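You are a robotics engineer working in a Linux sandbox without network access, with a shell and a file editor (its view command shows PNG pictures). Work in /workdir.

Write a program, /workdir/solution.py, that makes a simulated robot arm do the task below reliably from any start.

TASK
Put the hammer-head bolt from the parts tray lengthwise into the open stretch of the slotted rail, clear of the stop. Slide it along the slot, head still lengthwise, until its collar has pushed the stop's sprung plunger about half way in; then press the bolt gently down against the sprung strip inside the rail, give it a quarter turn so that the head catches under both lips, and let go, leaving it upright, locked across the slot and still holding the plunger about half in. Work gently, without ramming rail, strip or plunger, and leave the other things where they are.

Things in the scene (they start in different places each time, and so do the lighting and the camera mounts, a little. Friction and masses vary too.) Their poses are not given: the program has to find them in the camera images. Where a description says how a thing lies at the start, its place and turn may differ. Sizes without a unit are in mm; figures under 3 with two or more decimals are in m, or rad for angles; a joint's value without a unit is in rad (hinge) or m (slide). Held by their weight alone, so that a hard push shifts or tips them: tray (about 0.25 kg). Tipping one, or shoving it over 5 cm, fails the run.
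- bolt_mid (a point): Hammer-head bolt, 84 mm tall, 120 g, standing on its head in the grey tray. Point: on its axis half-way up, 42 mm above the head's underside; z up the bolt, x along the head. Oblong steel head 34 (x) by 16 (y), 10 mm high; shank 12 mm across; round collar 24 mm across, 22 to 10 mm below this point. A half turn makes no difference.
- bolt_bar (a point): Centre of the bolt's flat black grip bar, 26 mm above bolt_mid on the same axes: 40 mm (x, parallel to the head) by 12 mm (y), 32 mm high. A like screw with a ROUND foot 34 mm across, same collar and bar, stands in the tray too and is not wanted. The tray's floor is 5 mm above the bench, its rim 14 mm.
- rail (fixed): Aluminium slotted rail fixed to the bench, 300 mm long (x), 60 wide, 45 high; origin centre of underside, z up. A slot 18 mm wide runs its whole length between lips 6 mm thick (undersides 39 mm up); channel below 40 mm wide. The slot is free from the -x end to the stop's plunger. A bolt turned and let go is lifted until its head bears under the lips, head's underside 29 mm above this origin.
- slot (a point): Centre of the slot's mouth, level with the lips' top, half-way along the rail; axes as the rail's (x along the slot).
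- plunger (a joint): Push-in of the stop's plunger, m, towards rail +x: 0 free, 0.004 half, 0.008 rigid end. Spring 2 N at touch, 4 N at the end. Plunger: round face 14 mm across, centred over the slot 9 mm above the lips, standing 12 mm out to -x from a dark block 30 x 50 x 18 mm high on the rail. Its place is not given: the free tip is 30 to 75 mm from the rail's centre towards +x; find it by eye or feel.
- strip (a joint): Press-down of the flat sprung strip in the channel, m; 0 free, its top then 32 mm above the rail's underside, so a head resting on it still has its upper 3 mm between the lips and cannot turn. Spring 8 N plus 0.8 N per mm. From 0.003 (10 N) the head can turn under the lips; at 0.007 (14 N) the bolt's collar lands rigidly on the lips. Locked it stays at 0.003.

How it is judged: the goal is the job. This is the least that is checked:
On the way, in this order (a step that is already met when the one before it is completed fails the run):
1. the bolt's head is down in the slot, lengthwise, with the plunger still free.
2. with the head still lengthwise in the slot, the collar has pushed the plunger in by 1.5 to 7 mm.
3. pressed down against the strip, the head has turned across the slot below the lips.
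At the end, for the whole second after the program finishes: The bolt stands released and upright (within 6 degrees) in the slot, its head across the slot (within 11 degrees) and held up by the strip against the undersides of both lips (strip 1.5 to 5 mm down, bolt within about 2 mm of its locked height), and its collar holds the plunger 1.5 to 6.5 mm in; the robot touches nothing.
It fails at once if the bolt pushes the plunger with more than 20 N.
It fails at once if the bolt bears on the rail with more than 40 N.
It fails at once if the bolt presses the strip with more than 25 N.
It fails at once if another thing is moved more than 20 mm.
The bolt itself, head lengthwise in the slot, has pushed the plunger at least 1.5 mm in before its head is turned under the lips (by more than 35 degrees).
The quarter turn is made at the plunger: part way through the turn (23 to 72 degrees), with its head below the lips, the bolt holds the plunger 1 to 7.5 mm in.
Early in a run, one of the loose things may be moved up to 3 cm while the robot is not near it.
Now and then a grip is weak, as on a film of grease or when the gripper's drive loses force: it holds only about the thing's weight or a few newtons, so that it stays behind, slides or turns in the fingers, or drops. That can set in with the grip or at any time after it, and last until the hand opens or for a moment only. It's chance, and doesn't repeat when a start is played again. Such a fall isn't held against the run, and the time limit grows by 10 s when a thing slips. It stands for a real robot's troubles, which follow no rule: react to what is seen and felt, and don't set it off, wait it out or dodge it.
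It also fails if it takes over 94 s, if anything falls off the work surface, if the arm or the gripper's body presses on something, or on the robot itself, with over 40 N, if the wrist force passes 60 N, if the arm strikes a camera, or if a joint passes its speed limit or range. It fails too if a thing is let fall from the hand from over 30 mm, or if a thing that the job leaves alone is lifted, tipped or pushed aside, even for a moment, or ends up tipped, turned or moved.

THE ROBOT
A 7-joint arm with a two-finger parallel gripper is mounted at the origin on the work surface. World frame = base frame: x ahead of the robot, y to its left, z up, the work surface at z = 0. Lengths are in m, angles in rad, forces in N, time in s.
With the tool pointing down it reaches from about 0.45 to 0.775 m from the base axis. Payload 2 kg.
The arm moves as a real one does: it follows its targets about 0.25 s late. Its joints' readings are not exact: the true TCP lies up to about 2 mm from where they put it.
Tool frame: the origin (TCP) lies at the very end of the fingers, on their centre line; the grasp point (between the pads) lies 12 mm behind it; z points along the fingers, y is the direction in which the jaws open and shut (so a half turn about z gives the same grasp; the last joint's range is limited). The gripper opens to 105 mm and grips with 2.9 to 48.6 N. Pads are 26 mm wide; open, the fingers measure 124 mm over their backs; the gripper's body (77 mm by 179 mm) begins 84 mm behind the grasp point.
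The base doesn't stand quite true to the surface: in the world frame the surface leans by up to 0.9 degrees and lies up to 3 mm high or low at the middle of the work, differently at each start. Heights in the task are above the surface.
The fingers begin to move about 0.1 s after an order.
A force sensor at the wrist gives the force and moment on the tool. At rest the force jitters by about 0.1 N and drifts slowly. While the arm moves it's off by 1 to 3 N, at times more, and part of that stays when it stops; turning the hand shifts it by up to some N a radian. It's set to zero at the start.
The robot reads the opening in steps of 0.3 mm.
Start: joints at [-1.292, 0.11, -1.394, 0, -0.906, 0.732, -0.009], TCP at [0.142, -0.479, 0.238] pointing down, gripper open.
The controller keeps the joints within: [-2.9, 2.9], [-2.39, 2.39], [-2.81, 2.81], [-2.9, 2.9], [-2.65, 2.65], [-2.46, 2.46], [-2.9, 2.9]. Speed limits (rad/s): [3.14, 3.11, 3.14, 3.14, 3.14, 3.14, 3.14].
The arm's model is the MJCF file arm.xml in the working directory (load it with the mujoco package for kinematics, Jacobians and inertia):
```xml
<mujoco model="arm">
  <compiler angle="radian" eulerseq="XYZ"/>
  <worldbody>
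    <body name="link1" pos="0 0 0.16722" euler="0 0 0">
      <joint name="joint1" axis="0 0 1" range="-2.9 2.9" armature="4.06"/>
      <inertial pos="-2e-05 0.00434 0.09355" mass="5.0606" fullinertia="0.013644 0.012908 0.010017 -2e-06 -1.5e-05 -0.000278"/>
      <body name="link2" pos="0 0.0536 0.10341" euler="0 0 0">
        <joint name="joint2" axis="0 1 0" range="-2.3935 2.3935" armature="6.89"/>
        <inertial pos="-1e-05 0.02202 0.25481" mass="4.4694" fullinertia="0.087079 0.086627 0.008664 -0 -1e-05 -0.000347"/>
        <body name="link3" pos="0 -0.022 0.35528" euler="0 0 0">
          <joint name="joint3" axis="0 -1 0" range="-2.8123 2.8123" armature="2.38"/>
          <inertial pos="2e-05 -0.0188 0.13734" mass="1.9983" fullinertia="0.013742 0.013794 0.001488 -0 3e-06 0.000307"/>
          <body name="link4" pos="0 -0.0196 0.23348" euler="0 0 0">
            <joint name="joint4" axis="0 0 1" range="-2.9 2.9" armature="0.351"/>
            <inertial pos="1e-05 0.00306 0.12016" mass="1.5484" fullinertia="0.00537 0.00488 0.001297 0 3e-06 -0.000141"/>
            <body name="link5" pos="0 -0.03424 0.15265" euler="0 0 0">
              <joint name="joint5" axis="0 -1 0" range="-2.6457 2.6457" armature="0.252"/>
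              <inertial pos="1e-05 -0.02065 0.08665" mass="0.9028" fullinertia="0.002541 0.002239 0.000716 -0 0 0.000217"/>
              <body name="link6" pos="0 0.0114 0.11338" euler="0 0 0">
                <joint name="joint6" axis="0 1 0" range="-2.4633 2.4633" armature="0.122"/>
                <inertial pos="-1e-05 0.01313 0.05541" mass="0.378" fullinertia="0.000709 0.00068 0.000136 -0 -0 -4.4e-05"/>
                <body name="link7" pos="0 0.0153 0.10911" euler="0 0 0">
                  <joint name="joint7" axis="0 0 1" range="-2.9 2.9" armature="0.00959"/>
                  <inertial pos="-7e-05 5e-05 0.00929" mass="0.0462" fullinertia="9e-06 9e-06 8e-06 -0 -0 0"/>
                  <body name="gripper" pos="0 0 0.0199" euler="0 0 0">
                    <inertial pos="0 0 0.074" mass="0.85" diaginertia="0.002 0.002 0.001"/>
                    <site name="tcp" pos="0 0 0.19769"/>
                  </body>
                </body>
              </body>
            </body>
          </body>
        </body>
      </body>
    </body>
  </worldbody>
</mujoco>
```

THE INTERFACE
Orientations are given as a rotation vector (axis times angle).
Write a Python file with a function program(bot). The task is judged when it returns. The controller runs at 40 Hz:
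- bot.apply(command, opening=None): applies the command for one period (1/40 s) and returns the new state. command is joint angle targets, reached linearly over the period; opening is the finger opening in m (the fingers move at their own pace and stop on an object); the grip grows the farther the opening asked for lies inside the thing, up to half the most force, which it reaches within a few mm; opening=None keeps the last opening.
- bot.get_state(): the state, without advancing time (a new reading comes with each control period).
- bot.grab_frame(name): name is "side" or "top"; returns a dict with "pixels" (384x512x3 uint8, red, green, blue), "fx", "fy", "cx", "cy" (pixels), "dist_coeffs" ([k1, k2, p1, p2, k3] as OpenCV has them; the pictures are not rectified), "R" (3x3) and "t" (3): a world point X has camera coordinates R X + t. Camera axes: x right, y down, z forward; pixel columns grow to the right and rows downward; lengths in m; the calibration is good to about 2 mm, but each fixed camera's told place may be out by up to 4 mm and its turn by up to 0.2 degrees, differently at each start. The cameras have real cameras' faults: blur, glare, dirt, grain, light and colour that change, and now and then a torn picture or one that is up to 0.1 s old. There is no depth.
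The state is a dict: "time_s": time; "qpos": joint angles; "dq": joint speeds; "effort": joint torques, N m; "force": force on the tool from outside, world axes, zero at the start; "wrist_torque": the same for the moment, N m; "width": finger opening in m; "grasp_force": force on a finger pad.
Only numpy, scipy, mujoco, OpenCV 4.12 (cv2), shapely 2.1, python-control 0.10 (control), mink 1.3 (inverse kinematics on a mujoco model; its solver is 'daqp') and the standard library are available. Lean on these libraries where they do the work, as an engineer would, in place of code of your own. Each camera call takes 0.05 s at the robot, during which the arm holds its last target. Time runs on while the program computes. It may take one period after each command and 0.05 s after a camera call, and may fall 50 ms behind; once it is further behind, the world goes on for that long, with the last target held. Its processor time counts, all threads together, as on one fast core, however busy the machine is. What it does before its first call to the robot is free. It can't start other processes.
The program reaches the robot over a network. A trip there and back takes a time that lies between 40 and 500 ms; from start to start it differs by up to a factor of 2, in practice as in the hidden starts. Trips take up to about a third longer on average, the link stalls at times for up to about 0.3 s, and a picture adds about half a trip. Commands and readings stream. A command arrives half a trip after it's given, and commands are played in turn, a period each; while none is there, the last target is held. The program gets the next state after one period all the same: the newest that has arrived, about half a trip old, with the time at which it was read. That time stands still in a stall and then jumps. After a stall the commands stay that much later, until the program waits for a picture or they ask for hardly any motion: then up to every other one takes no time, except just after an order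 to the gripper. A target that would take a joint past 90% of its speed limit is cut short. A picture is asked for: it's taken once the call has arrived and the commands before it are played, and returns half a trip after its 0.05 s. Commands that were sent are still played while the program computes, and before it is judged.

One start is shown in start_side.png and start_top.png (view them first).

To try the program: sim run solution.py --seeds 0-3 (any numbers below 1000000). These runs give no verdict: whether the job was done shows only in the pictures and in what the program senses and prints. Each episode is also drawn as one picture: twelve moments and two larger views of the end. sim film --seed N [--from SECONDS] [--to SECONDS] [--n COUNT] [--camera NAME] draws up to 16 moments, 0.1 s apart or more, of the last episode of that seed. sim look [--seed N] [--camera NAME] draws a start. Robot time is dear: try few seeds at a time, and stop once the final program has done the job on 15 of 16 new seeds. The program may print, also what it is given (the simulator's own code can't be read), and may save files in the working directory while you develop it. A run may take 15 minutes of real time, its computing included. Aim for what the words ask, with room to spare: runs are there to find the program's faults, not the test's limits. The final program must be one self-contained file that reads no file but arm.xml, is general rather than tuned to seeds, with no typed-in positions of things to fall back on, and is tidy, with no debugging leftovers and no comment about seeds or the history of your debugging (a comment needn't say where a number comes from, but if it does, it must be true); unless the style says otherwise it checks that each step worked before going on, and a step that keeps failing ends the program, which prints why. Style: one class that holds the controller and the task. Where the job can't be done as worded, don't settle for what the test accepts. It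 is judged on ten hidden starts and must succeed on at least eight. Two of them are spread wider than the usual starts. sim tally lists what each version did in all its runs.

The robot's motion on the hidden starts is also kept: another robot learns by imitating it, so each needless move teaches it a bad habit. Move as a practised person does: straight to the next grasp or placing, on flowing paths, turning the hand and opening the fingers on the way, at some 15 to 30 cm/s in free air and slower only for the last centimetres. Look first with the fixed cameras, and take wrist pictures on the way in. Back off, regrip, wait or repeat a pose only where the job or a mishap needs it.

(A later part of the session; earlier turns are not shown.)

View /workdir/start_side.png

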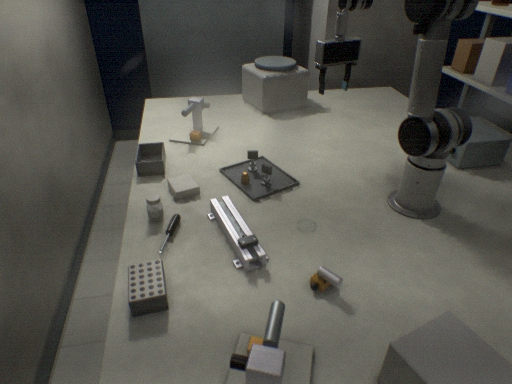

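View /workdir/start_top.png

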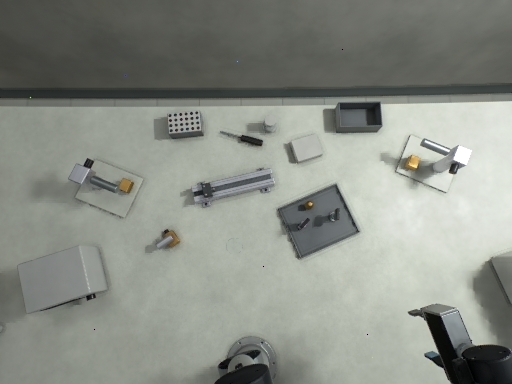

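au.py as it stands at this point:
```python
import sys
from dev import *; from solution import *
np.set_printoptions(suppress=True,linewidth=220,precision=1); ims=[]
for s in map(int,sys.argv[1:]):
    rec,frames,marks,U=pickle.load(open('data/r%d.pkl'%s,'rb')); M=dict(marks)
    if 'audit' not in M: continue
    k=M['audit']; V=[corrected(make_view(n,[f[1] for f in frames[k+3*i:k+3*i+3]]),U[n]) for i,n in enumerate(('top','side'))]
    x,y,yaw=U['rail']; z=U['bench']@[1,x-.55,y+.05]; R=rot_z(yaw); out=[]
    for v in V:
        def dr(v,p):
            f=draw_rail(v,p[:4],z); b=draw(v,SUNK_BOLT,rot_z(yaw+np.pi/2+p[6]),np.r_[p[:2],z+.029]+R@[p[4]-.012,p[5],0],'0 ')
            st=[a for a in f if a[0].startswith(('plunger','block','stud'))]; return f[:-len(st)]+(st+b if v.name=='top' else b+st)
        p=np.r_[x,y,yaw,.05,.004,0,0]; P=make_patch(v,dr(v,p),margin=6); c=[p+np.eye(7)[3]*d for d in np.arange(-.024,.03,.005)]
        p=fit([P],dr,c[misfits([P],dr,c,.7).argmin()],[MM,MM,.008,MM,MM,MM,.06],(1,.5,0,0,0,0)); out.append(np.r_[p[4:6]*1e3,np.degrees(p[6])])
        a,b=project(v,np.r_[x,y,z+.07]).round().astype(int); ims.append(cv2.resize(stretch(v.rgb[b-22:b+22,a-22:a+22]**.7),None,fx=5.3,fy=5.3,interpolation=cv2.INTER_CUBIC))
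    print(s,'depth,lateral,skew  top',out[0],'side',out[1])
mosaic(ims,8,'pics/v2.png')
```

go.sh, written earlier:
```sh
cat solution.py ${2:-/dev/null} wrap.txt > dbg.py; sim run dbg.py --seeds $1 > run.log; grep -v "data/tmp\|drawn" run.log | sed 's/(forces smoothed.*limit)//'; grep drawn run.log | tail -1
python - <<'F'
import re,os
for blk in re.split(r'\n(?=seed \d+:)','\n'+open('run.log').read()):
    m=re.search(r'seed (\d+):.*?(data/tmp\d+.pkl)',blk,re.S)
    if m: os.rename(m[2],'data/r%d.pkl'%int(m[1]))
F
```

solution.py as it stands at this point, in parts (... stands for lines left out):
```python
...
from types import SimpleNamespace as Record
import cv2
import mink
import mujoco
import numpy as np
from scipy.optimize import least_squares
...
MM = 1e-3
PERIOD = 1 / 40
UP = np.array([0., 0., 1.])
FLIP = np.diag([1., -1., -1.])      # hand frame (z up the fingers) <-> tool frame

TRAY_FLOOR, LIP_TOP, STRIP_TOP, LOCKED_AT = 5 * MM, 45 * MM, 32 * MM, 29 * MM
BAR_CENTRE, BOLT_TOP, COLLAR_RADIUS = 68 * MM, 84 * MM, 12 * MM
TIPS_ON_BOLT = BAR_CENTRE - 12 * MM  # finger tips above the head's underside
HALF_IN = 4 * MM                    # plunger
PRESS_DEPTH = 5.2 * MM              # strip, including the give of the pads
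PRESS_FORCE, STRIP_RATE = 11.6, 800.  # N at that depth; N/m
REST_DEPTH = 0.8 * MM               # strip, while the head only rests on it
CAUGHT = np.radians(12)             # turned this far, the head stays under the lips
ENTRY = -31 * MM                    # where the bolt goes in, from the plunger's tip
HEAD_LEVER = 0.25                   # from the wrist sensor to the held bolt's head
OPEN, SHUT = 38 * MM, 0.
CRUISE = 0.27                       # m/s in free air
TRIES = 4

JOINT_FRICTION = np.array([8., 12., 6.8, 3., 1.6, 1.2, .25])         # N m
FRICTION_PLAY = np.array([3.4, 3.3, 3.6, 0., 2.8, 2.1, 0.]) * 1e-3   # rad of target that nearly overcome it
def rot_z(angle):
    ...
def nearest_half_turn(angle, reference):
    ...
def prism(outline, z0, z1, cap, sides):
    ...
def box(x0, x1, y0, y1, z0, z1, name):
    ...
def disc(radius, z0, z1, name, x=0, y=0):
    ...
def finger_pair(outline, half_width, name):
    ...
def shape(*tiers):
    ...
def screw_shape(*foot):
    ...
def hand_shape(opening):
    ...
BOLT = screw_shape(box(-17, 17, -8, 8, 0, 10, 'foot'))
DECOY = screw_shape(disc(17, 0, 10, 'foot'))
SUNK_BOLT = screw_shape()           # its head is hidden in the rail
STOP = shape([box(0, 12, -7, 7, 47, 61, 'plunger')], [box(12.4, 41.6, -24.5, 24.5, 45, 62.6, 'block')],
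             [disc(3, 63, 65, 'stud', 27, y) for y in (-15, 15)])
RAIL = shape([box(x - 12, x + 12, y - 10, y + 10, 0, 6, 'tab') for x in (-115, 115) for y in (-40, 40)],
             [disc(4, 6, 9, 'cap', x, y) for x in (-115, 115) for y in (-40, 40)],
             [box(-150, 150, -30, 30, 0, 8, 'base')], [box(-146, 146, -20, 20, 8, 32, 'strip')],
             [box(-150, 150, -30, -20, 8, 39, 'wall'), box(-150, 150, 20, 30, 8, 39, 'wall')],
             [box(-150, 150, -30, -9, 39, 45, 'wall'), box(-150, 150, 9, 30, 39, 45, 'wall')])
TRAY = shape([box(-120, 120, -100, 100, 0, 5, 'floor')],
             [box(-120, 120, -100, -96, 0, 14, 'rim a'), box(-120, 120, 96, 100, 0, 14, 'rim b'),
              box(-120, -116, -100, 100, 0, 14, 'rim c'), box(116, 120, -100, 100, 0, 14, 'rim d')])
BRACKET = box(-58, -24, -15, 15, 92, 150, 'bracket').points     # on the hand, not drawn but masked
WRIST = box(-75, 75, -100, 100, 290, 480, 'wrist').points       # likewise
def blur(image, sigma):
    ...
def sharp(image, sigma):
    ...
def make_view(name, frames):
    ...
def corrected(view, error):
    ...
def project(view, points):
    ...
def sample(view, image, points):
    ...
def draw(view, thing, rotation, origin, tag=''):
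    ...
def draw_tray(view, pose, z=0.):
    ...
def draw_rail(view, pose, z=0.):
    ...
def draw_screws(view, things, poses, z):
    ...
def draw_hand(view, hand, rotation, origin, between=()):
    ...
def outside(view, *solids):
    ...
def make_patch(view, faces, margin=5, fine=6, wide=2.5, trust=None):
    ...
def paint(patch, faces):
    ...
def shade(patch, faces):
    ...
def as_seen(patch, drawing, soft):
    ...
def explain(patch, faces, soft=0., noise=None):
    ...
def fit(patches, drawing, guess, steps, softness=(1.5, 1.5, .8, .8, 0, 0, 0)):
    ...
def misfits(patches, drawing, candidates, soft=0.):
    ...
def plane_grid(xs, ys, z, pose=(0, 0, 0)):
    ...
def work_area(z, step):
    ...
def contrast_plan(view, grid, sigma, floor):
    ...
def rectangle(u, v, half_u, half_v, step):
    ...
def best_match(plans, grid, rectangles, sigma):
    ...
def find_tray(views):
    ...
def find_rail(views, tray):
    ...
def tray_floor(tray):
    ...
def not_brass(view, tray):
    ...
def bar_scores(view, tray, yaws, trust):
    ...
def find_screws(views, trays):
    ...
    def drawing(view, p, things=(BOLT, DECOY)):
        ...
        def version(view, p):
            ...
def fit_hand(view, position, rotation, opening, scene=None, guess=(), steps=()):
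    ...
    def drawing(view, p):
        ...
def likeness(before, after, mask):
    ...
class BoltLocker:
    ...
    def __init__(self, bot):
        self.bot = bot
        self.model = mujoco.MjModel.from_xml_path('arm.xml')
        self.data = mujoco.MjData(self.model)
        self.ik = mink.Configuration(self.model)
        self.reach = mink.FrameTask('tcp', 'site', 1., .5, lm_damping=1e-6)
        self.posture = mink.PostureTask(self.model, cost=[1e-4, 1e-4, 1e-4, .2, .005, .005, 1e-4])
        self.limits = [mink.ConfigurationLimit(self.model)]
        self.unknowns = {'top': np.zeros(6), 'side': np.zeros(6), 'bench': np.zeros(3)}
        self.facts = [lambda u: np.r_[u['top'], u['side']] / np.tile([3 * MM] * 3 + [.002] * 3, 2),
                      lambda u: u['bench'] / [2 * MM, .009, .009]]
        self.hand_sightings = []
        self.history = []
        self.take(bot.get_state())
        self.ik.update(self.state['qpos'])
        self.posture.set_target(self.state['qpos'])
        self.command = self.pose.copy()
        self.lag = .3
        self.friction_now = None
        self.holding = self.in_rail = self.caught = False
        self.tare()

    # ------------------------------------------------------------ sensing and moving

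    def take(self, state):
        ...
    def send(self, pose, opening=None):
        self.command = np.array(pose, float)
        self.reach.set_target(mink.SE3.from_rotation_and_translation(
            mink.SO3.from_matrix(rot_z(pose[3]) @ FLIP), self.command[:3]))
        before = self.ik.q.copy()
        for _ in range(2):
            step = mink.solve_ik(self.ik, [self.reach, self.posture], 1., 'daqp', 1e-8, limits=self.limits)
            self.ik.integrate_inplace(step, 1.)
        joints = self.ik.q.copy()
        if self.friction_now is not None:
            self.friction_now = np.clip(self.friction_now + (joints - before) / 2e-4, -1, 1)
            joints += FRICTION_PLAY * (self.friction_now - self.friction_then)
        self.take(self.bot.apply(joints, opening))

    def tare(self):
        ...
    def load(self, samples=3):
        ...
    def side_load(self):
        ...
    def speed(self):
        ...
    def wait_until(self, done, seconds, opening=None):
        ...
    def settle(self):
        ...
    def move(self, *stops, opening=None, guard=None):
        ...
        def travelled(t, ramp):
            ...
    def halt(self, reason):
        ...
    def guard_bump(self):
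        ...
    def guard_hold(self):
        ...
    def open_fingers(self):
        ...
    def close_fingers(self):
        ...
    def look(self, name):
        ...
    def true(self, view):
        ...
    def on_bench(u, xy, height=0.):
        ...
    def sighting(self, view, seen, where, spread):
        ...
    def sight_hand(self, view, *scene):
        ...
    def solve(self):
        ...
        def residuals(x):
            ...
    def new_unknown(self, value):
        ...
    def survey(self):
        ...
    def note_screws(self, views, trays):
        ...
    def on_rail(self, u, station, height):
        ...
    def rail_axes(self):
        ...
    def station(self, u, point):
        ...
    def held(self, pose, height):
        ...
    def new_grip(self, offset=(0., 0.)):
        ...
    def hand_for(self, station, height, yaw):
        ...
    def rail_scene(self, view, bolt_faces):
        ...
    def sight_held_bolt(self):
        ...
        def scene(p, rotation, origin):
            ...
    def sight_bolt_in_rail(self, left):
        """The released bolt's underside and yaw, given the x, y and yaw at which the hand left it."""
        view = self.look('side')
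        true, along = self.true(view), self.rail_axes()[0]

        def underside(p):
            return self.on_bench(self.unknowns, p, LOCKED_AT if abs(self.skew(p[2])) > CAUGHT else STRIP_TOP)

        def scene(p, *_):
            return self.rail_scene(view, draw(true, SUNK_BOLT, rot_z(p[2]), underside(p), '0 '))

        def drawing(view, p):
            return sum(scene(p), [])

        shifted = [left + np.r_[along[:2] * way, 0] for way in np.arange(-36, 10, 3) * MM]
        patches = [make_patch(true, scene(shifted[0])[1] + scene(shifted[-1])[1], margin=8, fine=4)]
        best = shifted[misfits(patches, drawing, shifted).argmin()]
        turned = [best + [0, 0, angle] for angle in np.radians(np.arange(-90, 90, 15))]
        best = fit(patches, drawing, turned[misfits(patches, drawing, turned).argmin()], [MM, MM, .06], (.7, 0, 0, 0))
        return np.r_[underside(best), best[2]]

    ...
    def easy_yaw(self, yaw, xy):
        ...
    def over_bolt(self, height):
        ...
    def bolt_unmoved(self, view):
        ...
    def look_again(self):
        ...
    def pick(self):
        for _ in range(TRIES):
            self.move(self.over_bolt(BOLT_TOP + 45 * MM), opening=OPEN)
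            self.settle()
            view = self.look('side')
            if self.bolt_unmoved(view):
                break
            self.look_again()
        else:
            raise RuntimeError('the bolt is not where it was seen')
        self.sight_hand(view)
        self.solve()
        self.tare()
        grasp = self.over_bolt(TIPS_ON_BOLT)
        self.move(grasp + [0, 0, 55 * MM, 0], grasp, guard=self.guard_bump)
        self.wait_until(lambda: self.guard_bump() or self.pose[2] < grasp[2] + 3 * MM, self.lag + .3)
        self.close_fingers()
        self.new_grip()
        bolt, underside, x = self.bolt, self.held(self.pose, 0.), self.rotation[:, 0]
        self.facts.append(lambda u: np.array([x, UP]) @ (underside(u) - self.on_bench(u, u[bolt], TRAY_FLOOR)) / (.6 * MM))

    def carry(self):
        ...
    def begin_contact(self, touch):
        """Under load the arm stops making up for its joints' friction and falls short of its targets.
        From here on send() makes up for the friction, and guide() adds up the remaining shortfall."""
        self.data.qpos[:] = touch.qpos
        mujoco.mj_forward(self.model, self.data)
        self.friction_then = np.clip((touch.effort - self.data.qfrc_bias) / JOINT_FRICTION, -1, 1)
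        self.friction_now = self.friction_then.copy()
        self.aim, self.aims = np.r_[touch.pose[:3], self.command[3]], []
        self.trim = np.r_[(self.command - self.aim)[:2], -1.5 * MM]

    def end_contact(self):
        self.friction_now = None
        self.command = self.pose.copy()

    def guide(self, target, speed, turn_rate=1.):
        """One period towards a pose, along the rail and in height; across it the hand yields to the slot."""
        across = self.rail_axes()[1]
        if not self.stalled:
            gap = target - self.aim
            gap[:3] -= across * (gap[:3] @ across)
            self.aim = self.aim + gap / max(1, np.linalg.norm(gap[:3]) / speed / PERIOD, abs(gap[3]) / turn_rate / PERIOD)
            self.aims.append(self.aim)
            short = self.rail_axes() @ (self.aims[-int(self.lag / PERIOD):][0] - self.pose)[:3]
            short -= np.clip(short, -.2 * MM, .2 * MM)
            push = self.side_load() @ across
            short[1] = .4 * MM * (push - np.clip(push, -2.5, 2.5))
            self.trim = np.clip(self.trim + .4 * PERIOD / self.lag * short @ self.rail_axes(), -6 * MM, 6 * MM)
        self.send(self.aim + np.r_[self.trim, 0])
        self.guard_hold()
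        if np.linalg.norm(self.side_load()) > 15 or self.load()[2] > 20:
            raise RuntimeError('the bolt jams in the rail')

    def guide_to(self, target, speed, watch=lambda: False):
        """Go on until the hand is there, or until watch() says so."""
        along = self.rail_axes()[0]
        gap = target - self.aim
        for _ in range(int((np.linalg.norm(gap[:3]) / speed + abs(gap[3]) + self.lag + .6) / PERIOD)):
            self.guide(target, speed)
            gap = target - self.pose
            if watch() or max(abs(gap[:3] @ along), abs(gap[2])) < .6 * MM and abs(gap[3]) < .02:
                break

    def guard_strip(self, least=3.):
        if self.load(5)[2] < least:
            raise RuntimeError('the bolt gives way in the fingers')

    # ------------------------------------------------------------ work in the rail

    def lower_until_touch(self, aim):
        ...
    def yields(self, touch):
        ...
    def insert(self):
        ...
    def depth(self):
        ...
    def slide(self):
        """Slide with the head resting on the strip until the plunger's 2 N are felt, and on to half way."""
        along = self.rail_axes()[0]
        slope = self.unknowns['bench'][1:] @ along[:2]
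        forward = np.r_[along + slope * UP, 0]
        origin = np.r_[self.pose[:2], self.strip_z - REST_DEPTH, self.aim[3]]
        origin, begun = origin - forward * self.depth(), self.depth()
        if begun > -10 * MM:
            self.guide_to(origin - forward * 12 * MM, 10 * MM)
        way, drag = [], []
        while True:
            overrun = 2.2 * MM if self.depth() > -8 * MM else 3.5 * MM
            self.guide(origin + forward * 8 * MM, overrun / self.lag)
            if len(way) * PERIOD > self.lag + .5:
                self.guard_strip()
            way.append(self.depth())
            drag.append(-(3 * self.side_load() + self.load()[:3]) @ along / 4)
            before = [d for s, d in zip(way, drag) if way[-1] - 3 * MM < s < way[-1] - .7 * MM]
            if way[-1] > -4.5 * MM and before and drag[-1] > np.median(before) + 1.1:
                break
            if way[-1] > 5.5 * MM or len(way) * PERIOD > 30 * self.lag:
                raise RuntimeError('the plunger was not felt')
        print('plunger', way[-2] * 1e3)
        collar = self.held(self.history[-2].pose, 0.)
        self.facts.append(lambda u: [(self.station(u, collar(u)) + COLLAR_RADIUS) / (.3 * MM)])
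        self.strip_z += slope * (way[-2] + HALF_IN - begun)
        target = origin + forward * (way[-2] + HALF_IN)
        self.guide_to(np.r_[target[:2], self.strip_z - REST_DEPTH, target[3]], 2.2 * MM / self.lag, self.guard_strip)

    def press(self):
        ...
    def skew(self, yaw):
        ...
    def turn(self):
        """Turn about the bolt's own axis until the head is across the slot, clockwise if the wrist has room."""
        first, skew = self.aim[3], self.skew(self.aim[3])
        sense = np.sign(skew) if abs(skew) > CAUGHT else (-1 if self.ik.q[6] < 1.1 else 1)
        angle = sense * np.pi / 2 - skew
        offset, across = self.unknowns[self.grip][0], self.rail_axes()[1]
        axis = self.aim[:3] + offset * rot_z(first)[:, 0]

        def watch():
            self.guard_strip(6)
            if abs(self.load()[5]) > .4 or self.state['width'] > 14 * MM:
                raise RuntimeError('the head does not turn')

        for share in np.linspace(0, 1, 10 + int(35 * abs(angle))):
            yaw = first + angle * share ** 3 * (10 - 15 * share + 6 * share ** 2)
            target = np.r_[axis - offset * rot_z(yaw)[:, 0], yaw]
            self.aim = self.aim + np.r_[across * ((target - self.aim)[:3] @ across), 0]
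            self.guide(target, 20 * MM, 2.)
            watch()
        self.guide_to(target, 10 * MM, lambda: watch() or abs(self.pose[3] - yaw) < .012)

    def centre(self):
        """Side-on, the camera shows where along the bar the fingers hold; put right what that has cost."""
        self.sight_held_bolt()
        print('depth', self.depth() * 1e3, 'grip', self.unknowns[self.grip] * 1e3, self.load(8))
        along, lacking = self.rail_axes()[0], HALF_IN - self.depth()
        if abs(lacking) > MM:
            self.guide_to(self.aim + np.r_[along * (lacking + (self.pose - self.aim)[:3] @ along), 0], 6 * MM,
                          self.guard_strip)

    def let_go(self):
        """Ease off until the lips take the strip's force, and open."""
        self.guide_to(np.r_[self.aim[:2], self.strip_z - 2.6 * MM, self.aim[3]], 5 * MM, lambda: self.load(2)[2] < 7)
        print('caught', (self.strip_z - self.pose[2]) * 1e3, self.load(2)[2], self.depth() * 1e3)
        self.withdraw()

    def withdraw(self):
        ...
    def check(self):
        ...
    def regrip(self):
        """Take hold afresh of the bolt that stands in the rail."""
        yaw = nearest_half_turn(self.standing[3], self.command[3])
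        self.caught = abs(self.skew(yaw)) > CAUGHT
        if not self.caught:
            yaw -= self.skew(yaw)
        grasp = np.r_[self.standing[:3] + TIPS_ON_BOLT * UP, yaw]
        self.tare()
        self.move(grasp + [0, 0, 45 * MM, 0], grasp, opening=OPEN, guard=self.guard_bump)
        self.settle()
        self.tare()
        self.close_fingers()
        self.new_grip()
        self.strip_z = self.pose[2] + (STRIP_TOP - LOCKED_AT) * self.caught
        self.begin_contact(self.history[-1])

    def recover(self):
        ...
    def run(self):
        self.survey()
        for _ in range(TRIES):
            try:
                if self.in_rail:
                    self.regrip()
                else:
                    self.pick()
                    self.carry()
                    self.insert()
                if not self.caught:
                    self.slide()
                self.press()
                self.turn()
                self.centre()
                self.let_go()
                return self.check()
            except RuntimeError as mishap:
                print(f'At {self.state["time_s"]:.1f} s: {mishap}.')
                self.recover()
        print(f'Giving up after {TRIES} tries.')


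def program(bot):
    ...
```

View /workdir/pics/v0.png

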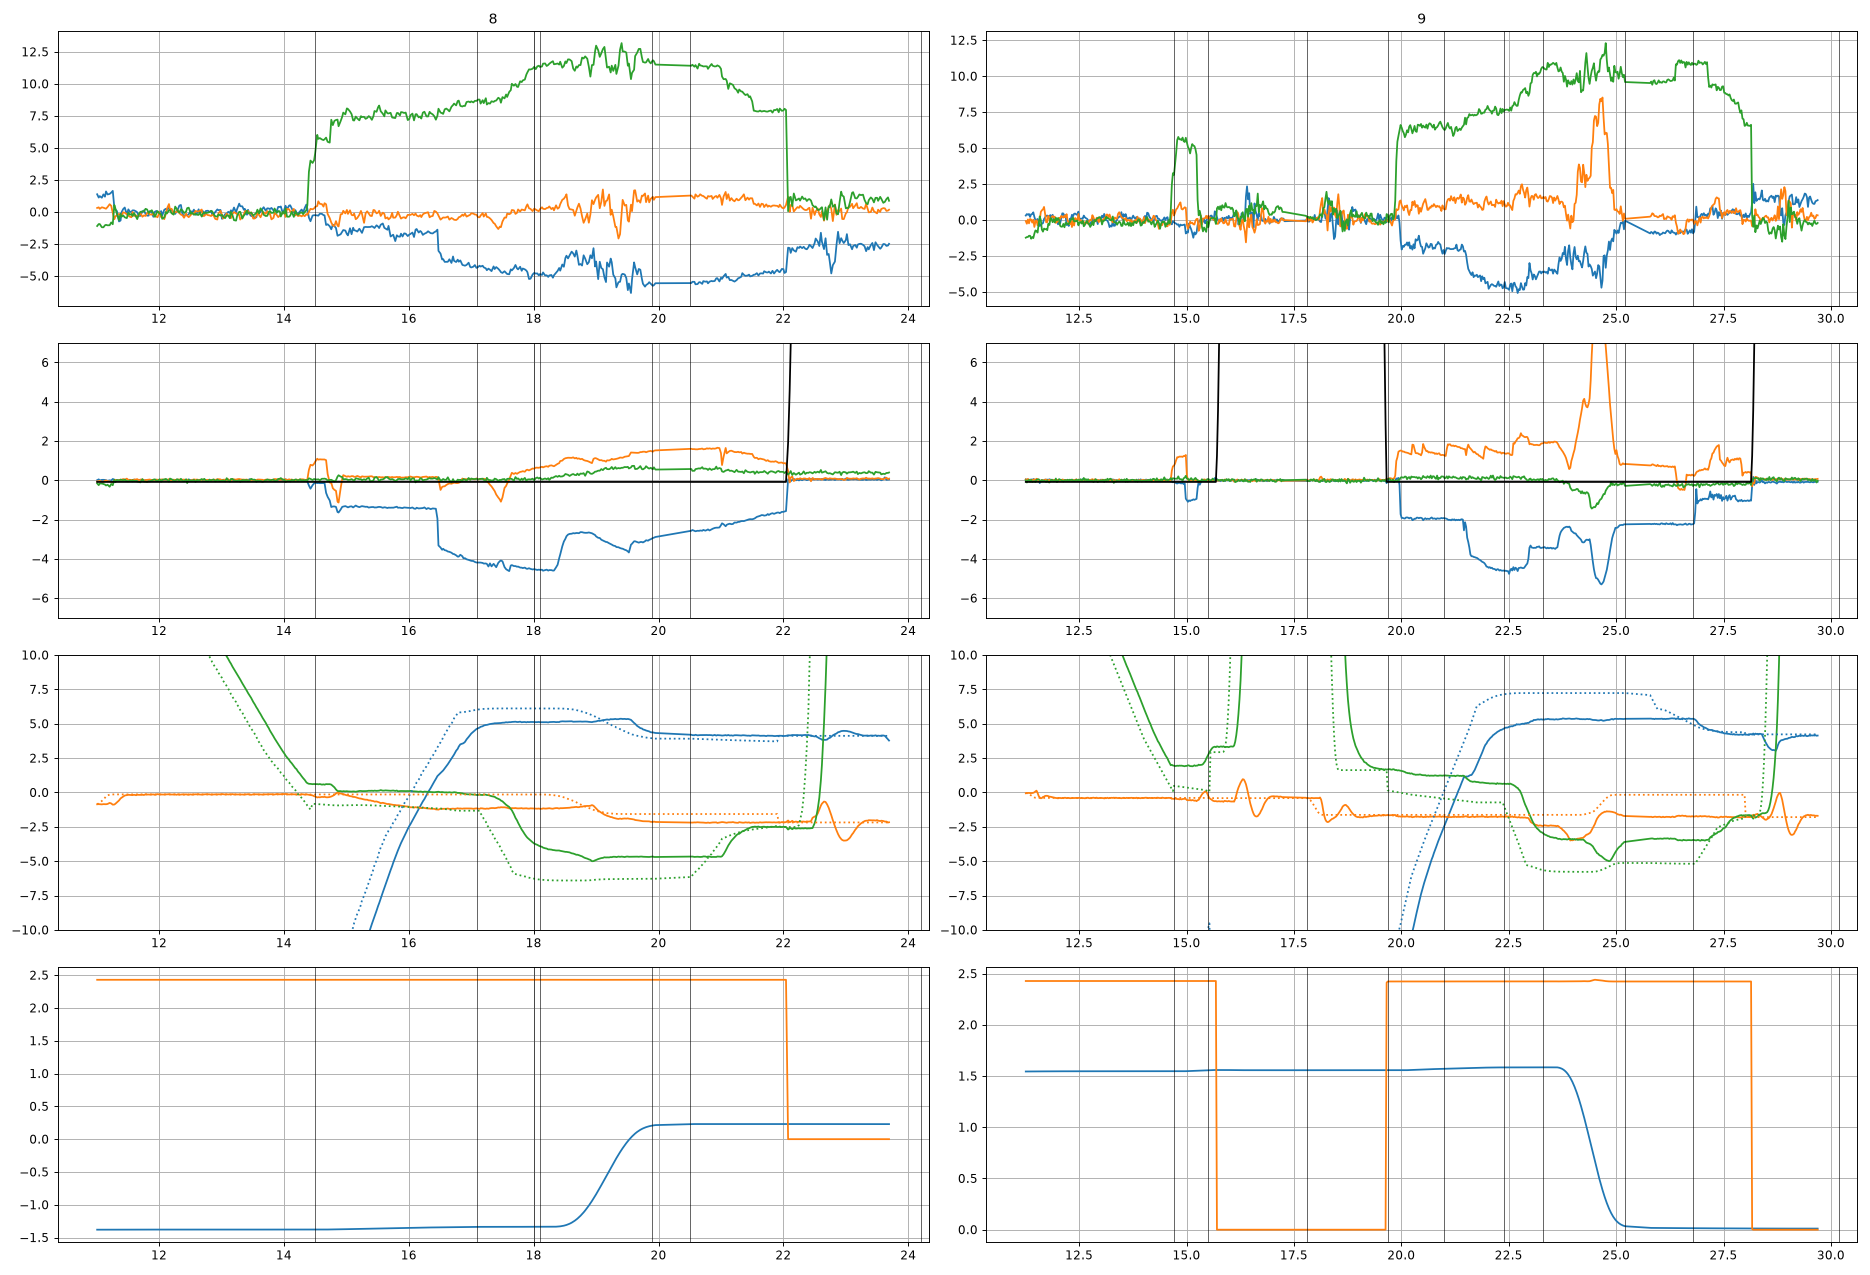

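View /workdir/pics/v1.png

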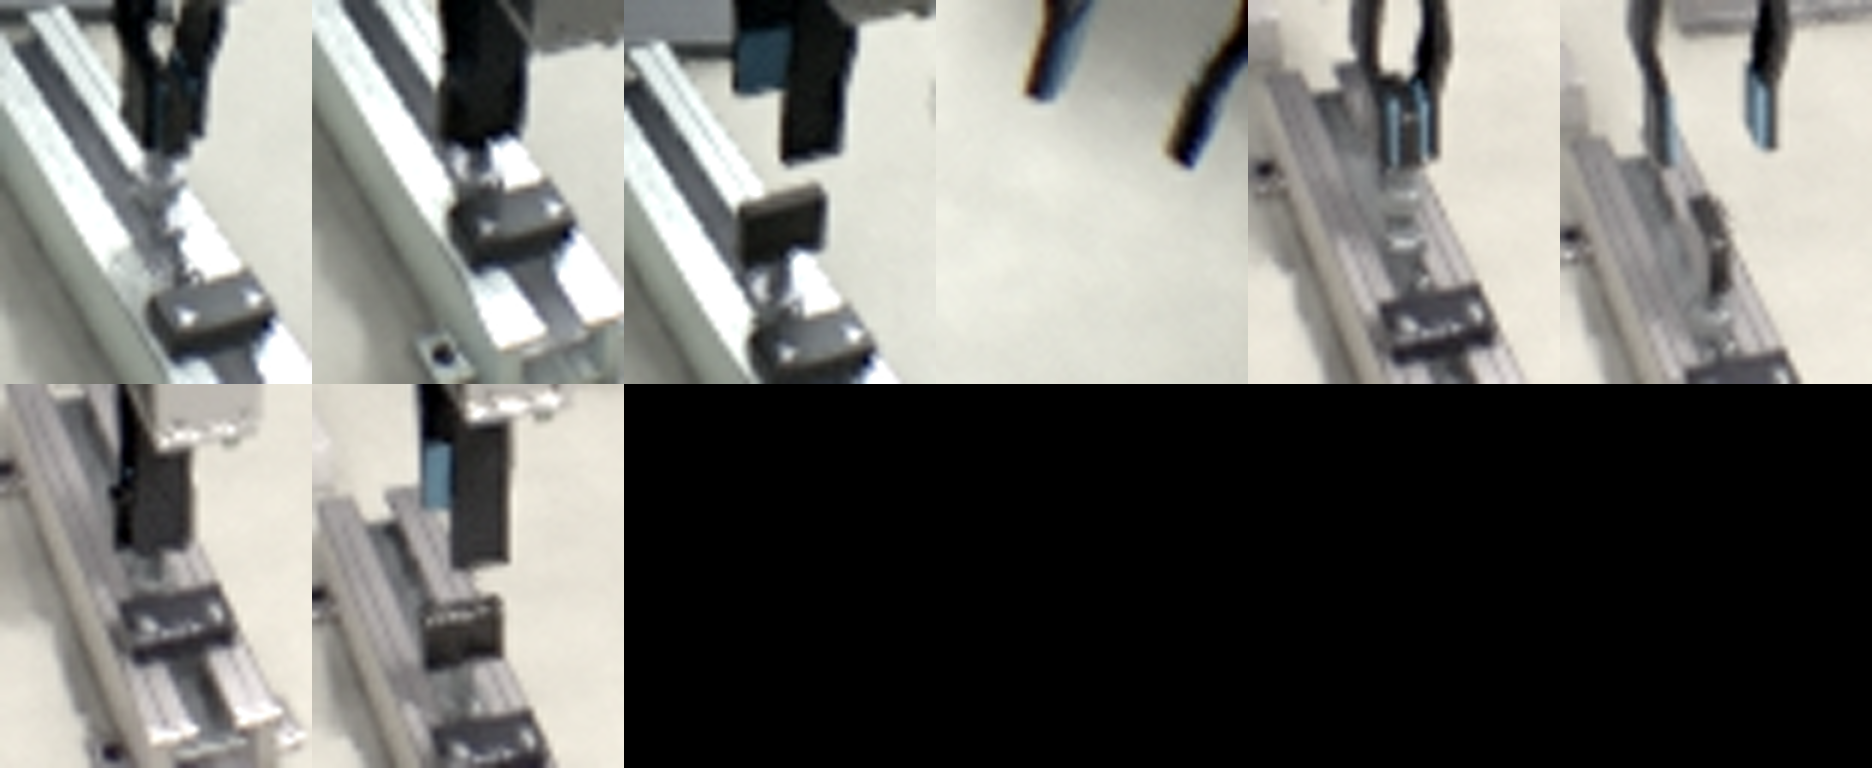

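```bash
cd /workdir; python - <<'E'
s=open('solution.py').read()
def rep(a,b):
    global s
    assert s.count(a)==1,a
    s=s.replace(a,b)
rep("""            joints += FRICTION_PLAY""","""            if self.load()[2] < 2.5:
                self.friction_then += .1 * (self.friction_now - self.friction_then)
            joints += FRICTION_PLAY""")
rep("[:2], -1.5 * MM]","[:2], -1.7 * MM]")
i=s.index("    def guide(self"); j=s.index("    def guide_to")
s=s[:i]+'''    def guide(self, target, speed, turn_rate=1.):
        """One period towards a pose; across the rail the hand also yields to the slot."""
        if not self.stalled:
            gap = target - self.aim
            self.aim = self.aim + gap / max(1, np.linalg.norm(gap[:3]) / speed / PERIOD, abs(gap[3]) / turn_rate / PERIOD)
            self.aims.append(self.aim)
            axes = self.rail_axes()
            short = axes @ (self.aims[-int(self.lag / PERIOD):][0] - self.pose)[:3]
            short -= np.clip(short, -.2 * MM, .2 * MM)
            push = self.side_load() @ axes[1]
            short[1] += .8 * MM * (push - np.clip(push, -2, 2))
            self.trim = np.clip(self.trim + .4 * PERIOD / self.lag * short @ axes, -6 * MM, 6 * MM)
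        self.send(self.aim + np.r_[self.trim, 0])
        self.guard_hold()
        if np.linalg.norm(self.side_load()) > 15 or self.load()[2] > 20:
            raise RuntimeError('the bolt jams in the rail')

'''+s[j:]
rep("""    def guard_strip(self, least=3.):
        if self.load(5)[2] < least:""","""    def guard_strip(self, least=4.):
        \"\"\"With the hand low enough to press, the strip must be felt to push back.\"\"\"
        if max(moment.pose[2] for moment in self.history[-6:]) < self.strip_z - .8 * MM and self.load(5)[2] < least:""")
rep("""        origin = np.r_[self.pose[:2], self.strip_z - REST_DEPTH, self.aim[3]]
""","""        origin = np.r_[self.aim[:2], self.strip_z - REST_DEPTH, self.aim[3]]
        self.guide_to(origin, 8 * MM, lambda: self.load()[2] > 6.5, near=0)
""")
rep("watch=lambda: False):","watch=lambda: False, near=.6 * MM):")
rep("abs(gap[2])) < .6 * MM and","abs(gap[2])) < near and")
rep("""            if len(way) * PERIOD > self.lag + .5:
                self.guard_strip()
""","""            self.guard_strip()
""")
rep("@ along / 4)","@ along / 4 - STRIP_FRICTION * self.load()[2])")
rep("CAUGHT = np","STRIP_FRICTION = .18\nCAUGHT = np")
rep("""        offset, across = self.unknowns[self.grip][0], self.rail_axes()[1]
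""","""        offset = self.unknowns[self.grip][0]
""")
rep("""            self.aim = self.aim + np.r_[across * ((target - self.aim)[:3] @ across), 0]
""","")
i=s.index("        along, lacking = self.rail_axes()[0], HALF"); j=s.index("    def let_go")
s=s[:i]+'''        target = np.r_[self.hand_for(HALF_IN - COLLAR_RADIUS, 0., self.aim[3])[:2], self.aim[2:]]
        off = self.rail_axes() @ (target - self.pose)[:3]
        print('off', off * 1e3)
        if abs(off[0]) > MM or abs(off[1]) > 1.5 * MM:
            self.guide_to(target, 6 * MM, self.guard_strip)

'''+s[j:]
rep("""        along = self.rail_axes()[0]
        gap = target - self.aim
""","""        gap = target - self.aim
""")
rep("max(abs(gap[:3] @ along), abs(gap[2])) < near and","all(abs(self.rail_axes() @ gap[:3]) < [near, 2 * near, near]) and")
rep("self.strip_z - 2.6 * MM, self.aim[3]], 5 * MM, lambda: self.load(2)[2] < 7)","self.strip_z - 2.6 * MM, self.aim[3]], 8 * MM,\n                      lambda: self.load(2)[2] < 8 or self.pose[2] > self.strip_z - 3.6 * MM)")
rep("""        return np.r_[underside(best), best[2]]
""","""        return np.r_[underside(best) + SIDE_VIEW_BIAS * along, best[2]]
""")
rep("HEAD_LEVER = ","SIDE_VIEW_BIAS = 1.2 * MM           # the side view puts the bolt this much too far from the stop\nHEAD_LEVER = ")
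rep("""        if not self.caught:
            yaw -= self.skew(yaw)
        grasp = np.r_[self.standing[:3] + TIPS_ON_BOLT * UP, yaw]
""","""        underside = self.standing[:3]
        if not self.caught:
            yaw -= self.skew(yaw)
            underside = self.on_rail(self.unknowns, self.station(self.unknowns, underside), STRIP_TOP)
        grasp = np.r_[underside + TIPS_ON_BOLT * UP, yaw]
""")
rep("""        self.tare()
        self.close_fingers()
        self.new_grip()
        self.strip_z""","""        self.tare()
        self.zero[2] -= BOLT_WEIGHT
        self.close_fingers()
        self.new_grip()
        self.strip_z""")
rep("HALF_IN = ","BOLT_WEIGHT = 1.2\nHALF_IN = ")
rep("PRESS_FORCE, STRIP_RATE = 11.6","PRESS_FORCE, STRIP_RATE = 11.5")
open('solution.py','w').write(s)
E
export OMP_NUM_THREADS=1 OPENBLAS_NUM_THREADS=1; bash go.sh 9-20; python au.py $(seq 9 20)
```

```text
seed 9: ran (30.26 s, 1.97 s of it while the program computed)
  peaks : {'wrist_N': 12.45, 'joint_speed': 0.56}
  printed:
    margin 360.8997802734375
    alike 0.9996063215691453
    touch 0.23009308386891247
    plunger 4.523559700155559
    press [-0.1  -4.94 11.83 -1.17  0.04  0.  ] 4.61080428506297
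    depth 6.253226584600672 grip [-2.64  0.86] [ 0.92 -1.17 11.61 -0.62 -0.19 -0.04]
    off [-2.26  1.13  0.25]
    caught 3.5898664296299954 7.8564661679897565 4.093695546505585
    Locked: the plunger is seen 4.9 mm in, the head 3 degrees off square.
    survey 0.0 pick 2.0 carry 6.7 insert 11.1 slide 14.6 press 18.1 turn 19.2 centre 21.1 let_go 22.4 check 25.2 audit 18
seed 10: ran (27.76 s, 1.72 s of it while the program computed)
  peaks : {'wrist_N': 11.34, 'joint_speed': 0.56}
  printed:
    margin 509.411865234375
    alike 0.9910780070673597
    touch 3.459231603778326
    plunger -0.0941340915494495
    press [-0.34 -4.51 10.99 -1.26  0.18 -0.  ] 4.601626368656881
    depth 4.854266355480919 grip [-0.83 -2.64] [ 0.13 -4.46 10.8  -0.83 -0.11 -0.06]
    off [-0.86  0.94  0.  ]
    caught 3.5886591848431904 7.782371205914925 4.8573245410590875
    Locked: the plunger is seen 6.0 mm in, the head 1 degrees off square.
    survey 0.0 pick 1.7 carry 6.2 insert 10.5 slide 13.3 press 16.4 turn 17.4 centre 19.2 let_go 19.8 check 23.0 audit 18
seed 11: ran (29.23 s, 1.77 s of it while the program computed)
  peaks : {'wrist_N': 11.13, 'joint_speed': 0.56}
  printed:
    margin 277.2715759277344
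    alike 0.978789144195433
    touch -1.1813276541945417
    plunger -1.2385483881205468
    press [-0.77 -4.36 10.89 -1.19  0.24  0.  ] 4.634561801070442
    depth 4.023157997168984 grip [-0.71 -1.29] [-1.15 -4.03 11.51 -0.61  0.42  0.01]
    off [-0.02 -0.35  0.29]
    caught 3.5524654105048015 9.339045486326288 4.019402067225785
    Locked: the plunger is seen 2.8 mm in, the head 1 degrees off square.
    survey 0.0 pick 2.0 carry 6.7 insert 10.8 slide 14.7 press 17.5 turn 18.6 centre 20.6 let_go 21.2 check 24.2 audit 18
seed 12: ran (26.79 s, 1.72 s of it while the program computed)
  peaks : {'wrist_N': 11.86, 'joint_speed': 0.56}
  printed:
    margin 539.3443908691406
    alike 0.9719237014393826
    touch 0.736921929743839
    plunger -3.2349426985405336
    press [-1.44 -4.62 11.48 -1.43  0.33 -0.01] 4.6260502411661495
    depth 4.004883938413391 grip [0.17 0.82] [-1.82 -3.68 11.41 -0.92  0.46  0.02]
    off [-0.01 -0.53 -0.  ]
    caught 3.583255929040588 9.120032814874513 3.9650830476065364
    Locked: the plunger is seen 3.0 mm in, the head 1 degrees off square.
    survey 0.0 pick 1.8 carry 6.3 insert 10.5 slide 13.7 press 16.0 turn 17.0 centre 18.8 let_go 19.4 check 22.3 audit 18
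seed 13: ran (29.54 s, 1.7 s of it while the program computed)
  peaks : {'wrist_N': 11.32, 'joint_speed': 0.56}
  printed:
    margin 278.3740539550781
    alike 0.9926218404428111
    touch -0.1888506476641627
    plunger -0.9535901018314138
    press [-0.3  -4.46 11.14 -0.99  0.08  0.  ] 4.622745218360133
    depth 4.091350413214934 grip [ 0.44 -0.45] [-2.58 -3.7  11.39 -0.73  0.33  0.06]
    off [-0.09 -0.62  0.33]
    caught 3.9847378907254956 9.689109566718852 4.1045955766677995
    Locked: the plunger is seen 4.1 mm in, the head 1 degrees off square.
    survey 0.0 pick 1.9 carry 6.7 insert 11.1 slide 14.7 press 17.5 turn 18.5 centre 20.4 let_go 21.0 check 24.5 audit 18
seed 14: ran (30.31 s, 1.91 s of it while the program computed)
  peaks : {'wrist_N': 11.1, 'joint_speed': 0.56}
  printed:
    margin 337.9390411376953
    alike 0.9963104520173363
    touch 0.6301905989007928
    plunger -2.8558199852232997
    press [ 0.   -4.05 11.26 -1.18  0.01 -0.02] 4.624425400473947
    depth 2.9939423538851133 grip [-0.74 -1.73] [ 0.66 -3.95 11.45 -0.93  0.14  0.02]
    off [1.01 0.34 0.3 ]
    caught 3.5808118605781813 9.290938553642446 4.064111450032533
    Locked: the plunger is seen 5.7 mm in, the head 3 degrees off square.
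    survey 0.0 pick 2.1 carry 6.8 insert 11.1 slide 14.8 press 17.6 turn 18.8 centre 20.7 let_go 21.7 check 25.1 audit 18
seed 15: ran (40.66 s, 2.1 s of it while the program computed)
  peaks : {'wrist_N': 20.59, 'joint_speed': 0.4}
  printed:
    margin 382.5777282714844
    alike 0.8621124620505236
    touch -5.114398172000545
    At 16.6 s: the bolt jams in the rail.
    At 21.9 s: no firm grip on the bar.
    At 27.2 s: no firm grip on the bar.
    At 33.0 s: no firm grip on the bar.
    Giving up after 4 tries.
    survey 0.0 pick 2.1 carry 7.1 insert 11.2 slide 16.0 recover 16.6 regrip 19.0 recover 21.9 regrip 24.3 recover 27.2 regrip 29.7 recover 33.0 audit 24
seed 16: ran (28.26 s, 1.9 s of it while the program computed)
  peaks : {'wrist_N': 11.5, 'joint_speed': 0.56}
  printed:
    margin 330.290771484375
    alike 0.996403169002088
    touch 1.3250197934716463
    plunger -0.4860844472179479
    press [ 0.03 -4.99 11.3  -1.26  0.07 -0.  ] 4.603227221853662
    depth 3.869094582896651 grip [-0.11  1.11] [ 0.3  -4.9  11.65 -0.95  0.27  0.07]
    off [ 0.13 -0.54  0.4 ]
    caught 3.586837601306625 9.38692403368744 3.8635787620573283
    Locked: the plunger is seen 3.0 mm in, the head 1 degrees off square.
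    survey 0.0 pick 2.0 carry 6.5 insert 10.5 slide 13.8 press 16.6 turn 17.6 centre 19.5 let_go 20.1 check 23.3 audit 18
seed 17: ran (29.57 s, 2.15 s of it while the program computed)
  peaks : {'wrist_N': 11.28, 'joint_speed': 0.56}
  printed:
    margin 295.5849609375
    alike 0.9836116260627493
    touch 0.8053806396632335
    plunger -0.09492388897987258
    press [-0.36 -3.97 11.41 -0.97  0.04  0.  ] 4.626425146222593
    depth 4.320765557240761 grip [-0.44  1.22] [-0.19 -4.98 11.66 -1.08 -0.36 -0.02]
    off [-0.32  0.37  0.12]
    caught 3.5755385807704347 9.738230964943654 4.326318436892043
    Locked: the plunger is seen 3.4 mm in, the head 7 degrees off square.
    survey 0.0 pick 2.3 carry 6.9 insert 11.2 slide 14.8 press 17.9 turn 18.9 centre 20.9 let_go 21.6 check 24.6 audit 18
seed 18: ran (50.93 s, 2.51 s of it while the program computed)
  peaks : {'wrist_N': 34.98, 'joint_speed': 0.28}
  printed:
    margin 372.96002197265625
    alike 0.9972595398743446
    touch 24.706928698013304
    lip -4.048752645042815 [-0.47 -0.76  3.74 -0.19  0.1  -0.  ]
    touch 20.898348092644238
    lip 4.352325595753892 [ 0.19 -1.1   3.23 -0.18 -0.05  0.01]
    touch 18.782489542557652
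    lip -4.916443772733941 [-1.89 -0.05 11.55 -0.05  0.42 -0.01]
    touch 18.822642725547094
    lip -11.824595558141374 [ 0.96 -0.64 11.39 -0.14 -0.38 -0.03]
    touch 19.01252402042336
    lip 0.7435753934082645 [-3.32  0.08 10.52  0.03  0.84  0.01]
    touch 18.953089296347258
    lip -7.7560721210967785 [ 1.39 -0.3  11.04 -0.05 -0.44 -0.03]
    touch 19.179653696523552
    lip -1.886439558769948 [-4.05 -0.37 10.3  -0.11  1.    0.  ]
    At 27.8 s: the head does not go into the slot.
    alike 0.6819687992773726
    margin 368.79002380371094
    alike 0.9987709157319875
    At 39.8 s: no firm grip on the bar.
    alike 0.9985094323254091
    At 44.5 s: no firm grip on the bar.
    alike 0.9988865381444045
    At 49.2 s: no firm grip on the bar.
    Giving up after 4 tries.
    survey 0.0 pick 2.0 carry 7.1 insert 11.0 recover 27.8 pick 28.1 look_again 31.2 recover 39.8 pick 40.2 recover 44.5 pick 44.9 recover 49.2
seed 19: stopped at 34.93 s: the force at the wrist passed 60 N (34.93 s, 1.59 s of it while the program computed)
  peaks : {'wrist_N': 60.63, 'joint_speed': 0.56}
  printed:
    margin 282.5724792480469
    alike 0.9882621673189026
    touch 5.548441159299839
    plunger 0.7469605986504795
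    press [ -2.4  -14.64  13.88  -3.53   0.47   0.  ] 4.103925064137703
    press [ -2.44 -14.65  13.98  -3.53   0.48   0.  ] 7.277967810331868
    press [ -2.43 -14.79  14.16  -3.53   0.49   0.01] 7.255945587465687
    At 19.0 s: the strip does not answer as it should.
    plunger 0.41178598578542336
    press [-0.93 -4.29 11.62 -1.17  0.16 -0.  ] 4.616969109158736
    At 30.9 s: the bolt jams in the rail.
seed 20: ran (27.63 s, 1.86 s of it while the program computed)
  peaks : {'wrist_N': 11.3, 'joint_speed': 0.56}
  printed:
    margin 497.28536224365234
    alike 0.9845839303531204
    touch -0.16438672215859929
    plunger -0.598437696629572
    press [ 0.06 -4.53 11.31 -1.1  -0.09 -0.01] 4.654159381112189
    depth 3.014827192398494 grip [0.59 0.45] [-2.03 -5.21 11.44 -0.97 -0.08 -0.02]
    off [ 0.99 -0.46  0.09]
    caught 3.5704998368444874 9.113924624124685 3.0191116909608176
    Locked: the plunger is seen 3.9 mm in, the head 1 degrees off square.
    survey 0.0 pick 1.8 carry 6.4 insert 10.4 slide 13.9 press 16.6 turn 17.6 centre 19.4 let_go 20.0 check 22.9 audit 18
12 run
seed 20 drawn, picture: /workdir/pics/film_52_20.png
9 depth,lateral,skew  top [ 6.9 -2.6  0.2] side [ 3.6 -2.1  0.5]
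10 depth,lateral,skew  top [ 5.1 -2.1  3.9] side [ 3.4 -1.1  1.5]
11 depth,lateral,skew  top [ 5.5 -0.6  0.3] side [0.6 0.6 0.1]
12 depth,lateral,skew  top [ 4.6 -3.   0.1] side [ 1.   0.8 -0.7]
13 depth,lateral,skew  top [ 5.9 -0.2 -7.7] side [ 2.5  0.7 -0.4]
14 depth,lateral,skew  top [ 4.2 -0.  -0.9] side [ 3.1 -0.2  1. ]
15 depth,lateral,skew  top [3.3 5.3 0.6] side [ 8.8 -1.7  7.2]
16 depth,lateral,skew  top [ 4.3 -0.7 -1. ] side [0.3 0.7 0.6]
17 depth,lateral,skew  top [3.6 0.1 1.9] side [ 3.3  0.5 -2.1]
Traceback (most recent call last):
  File "/workdir/au.py", line 5, in <module>
    rec,frames,marks,U=pickle.load(open('data/r%d.pkl'%s,'rb')); M=dict(marks)
                                   ~~~~^^^^^^^^^^^^^^^^^^^^^^^
FileNotFoundError: [Errno 2] No such file or directory: 'data/r19.pkl'
```

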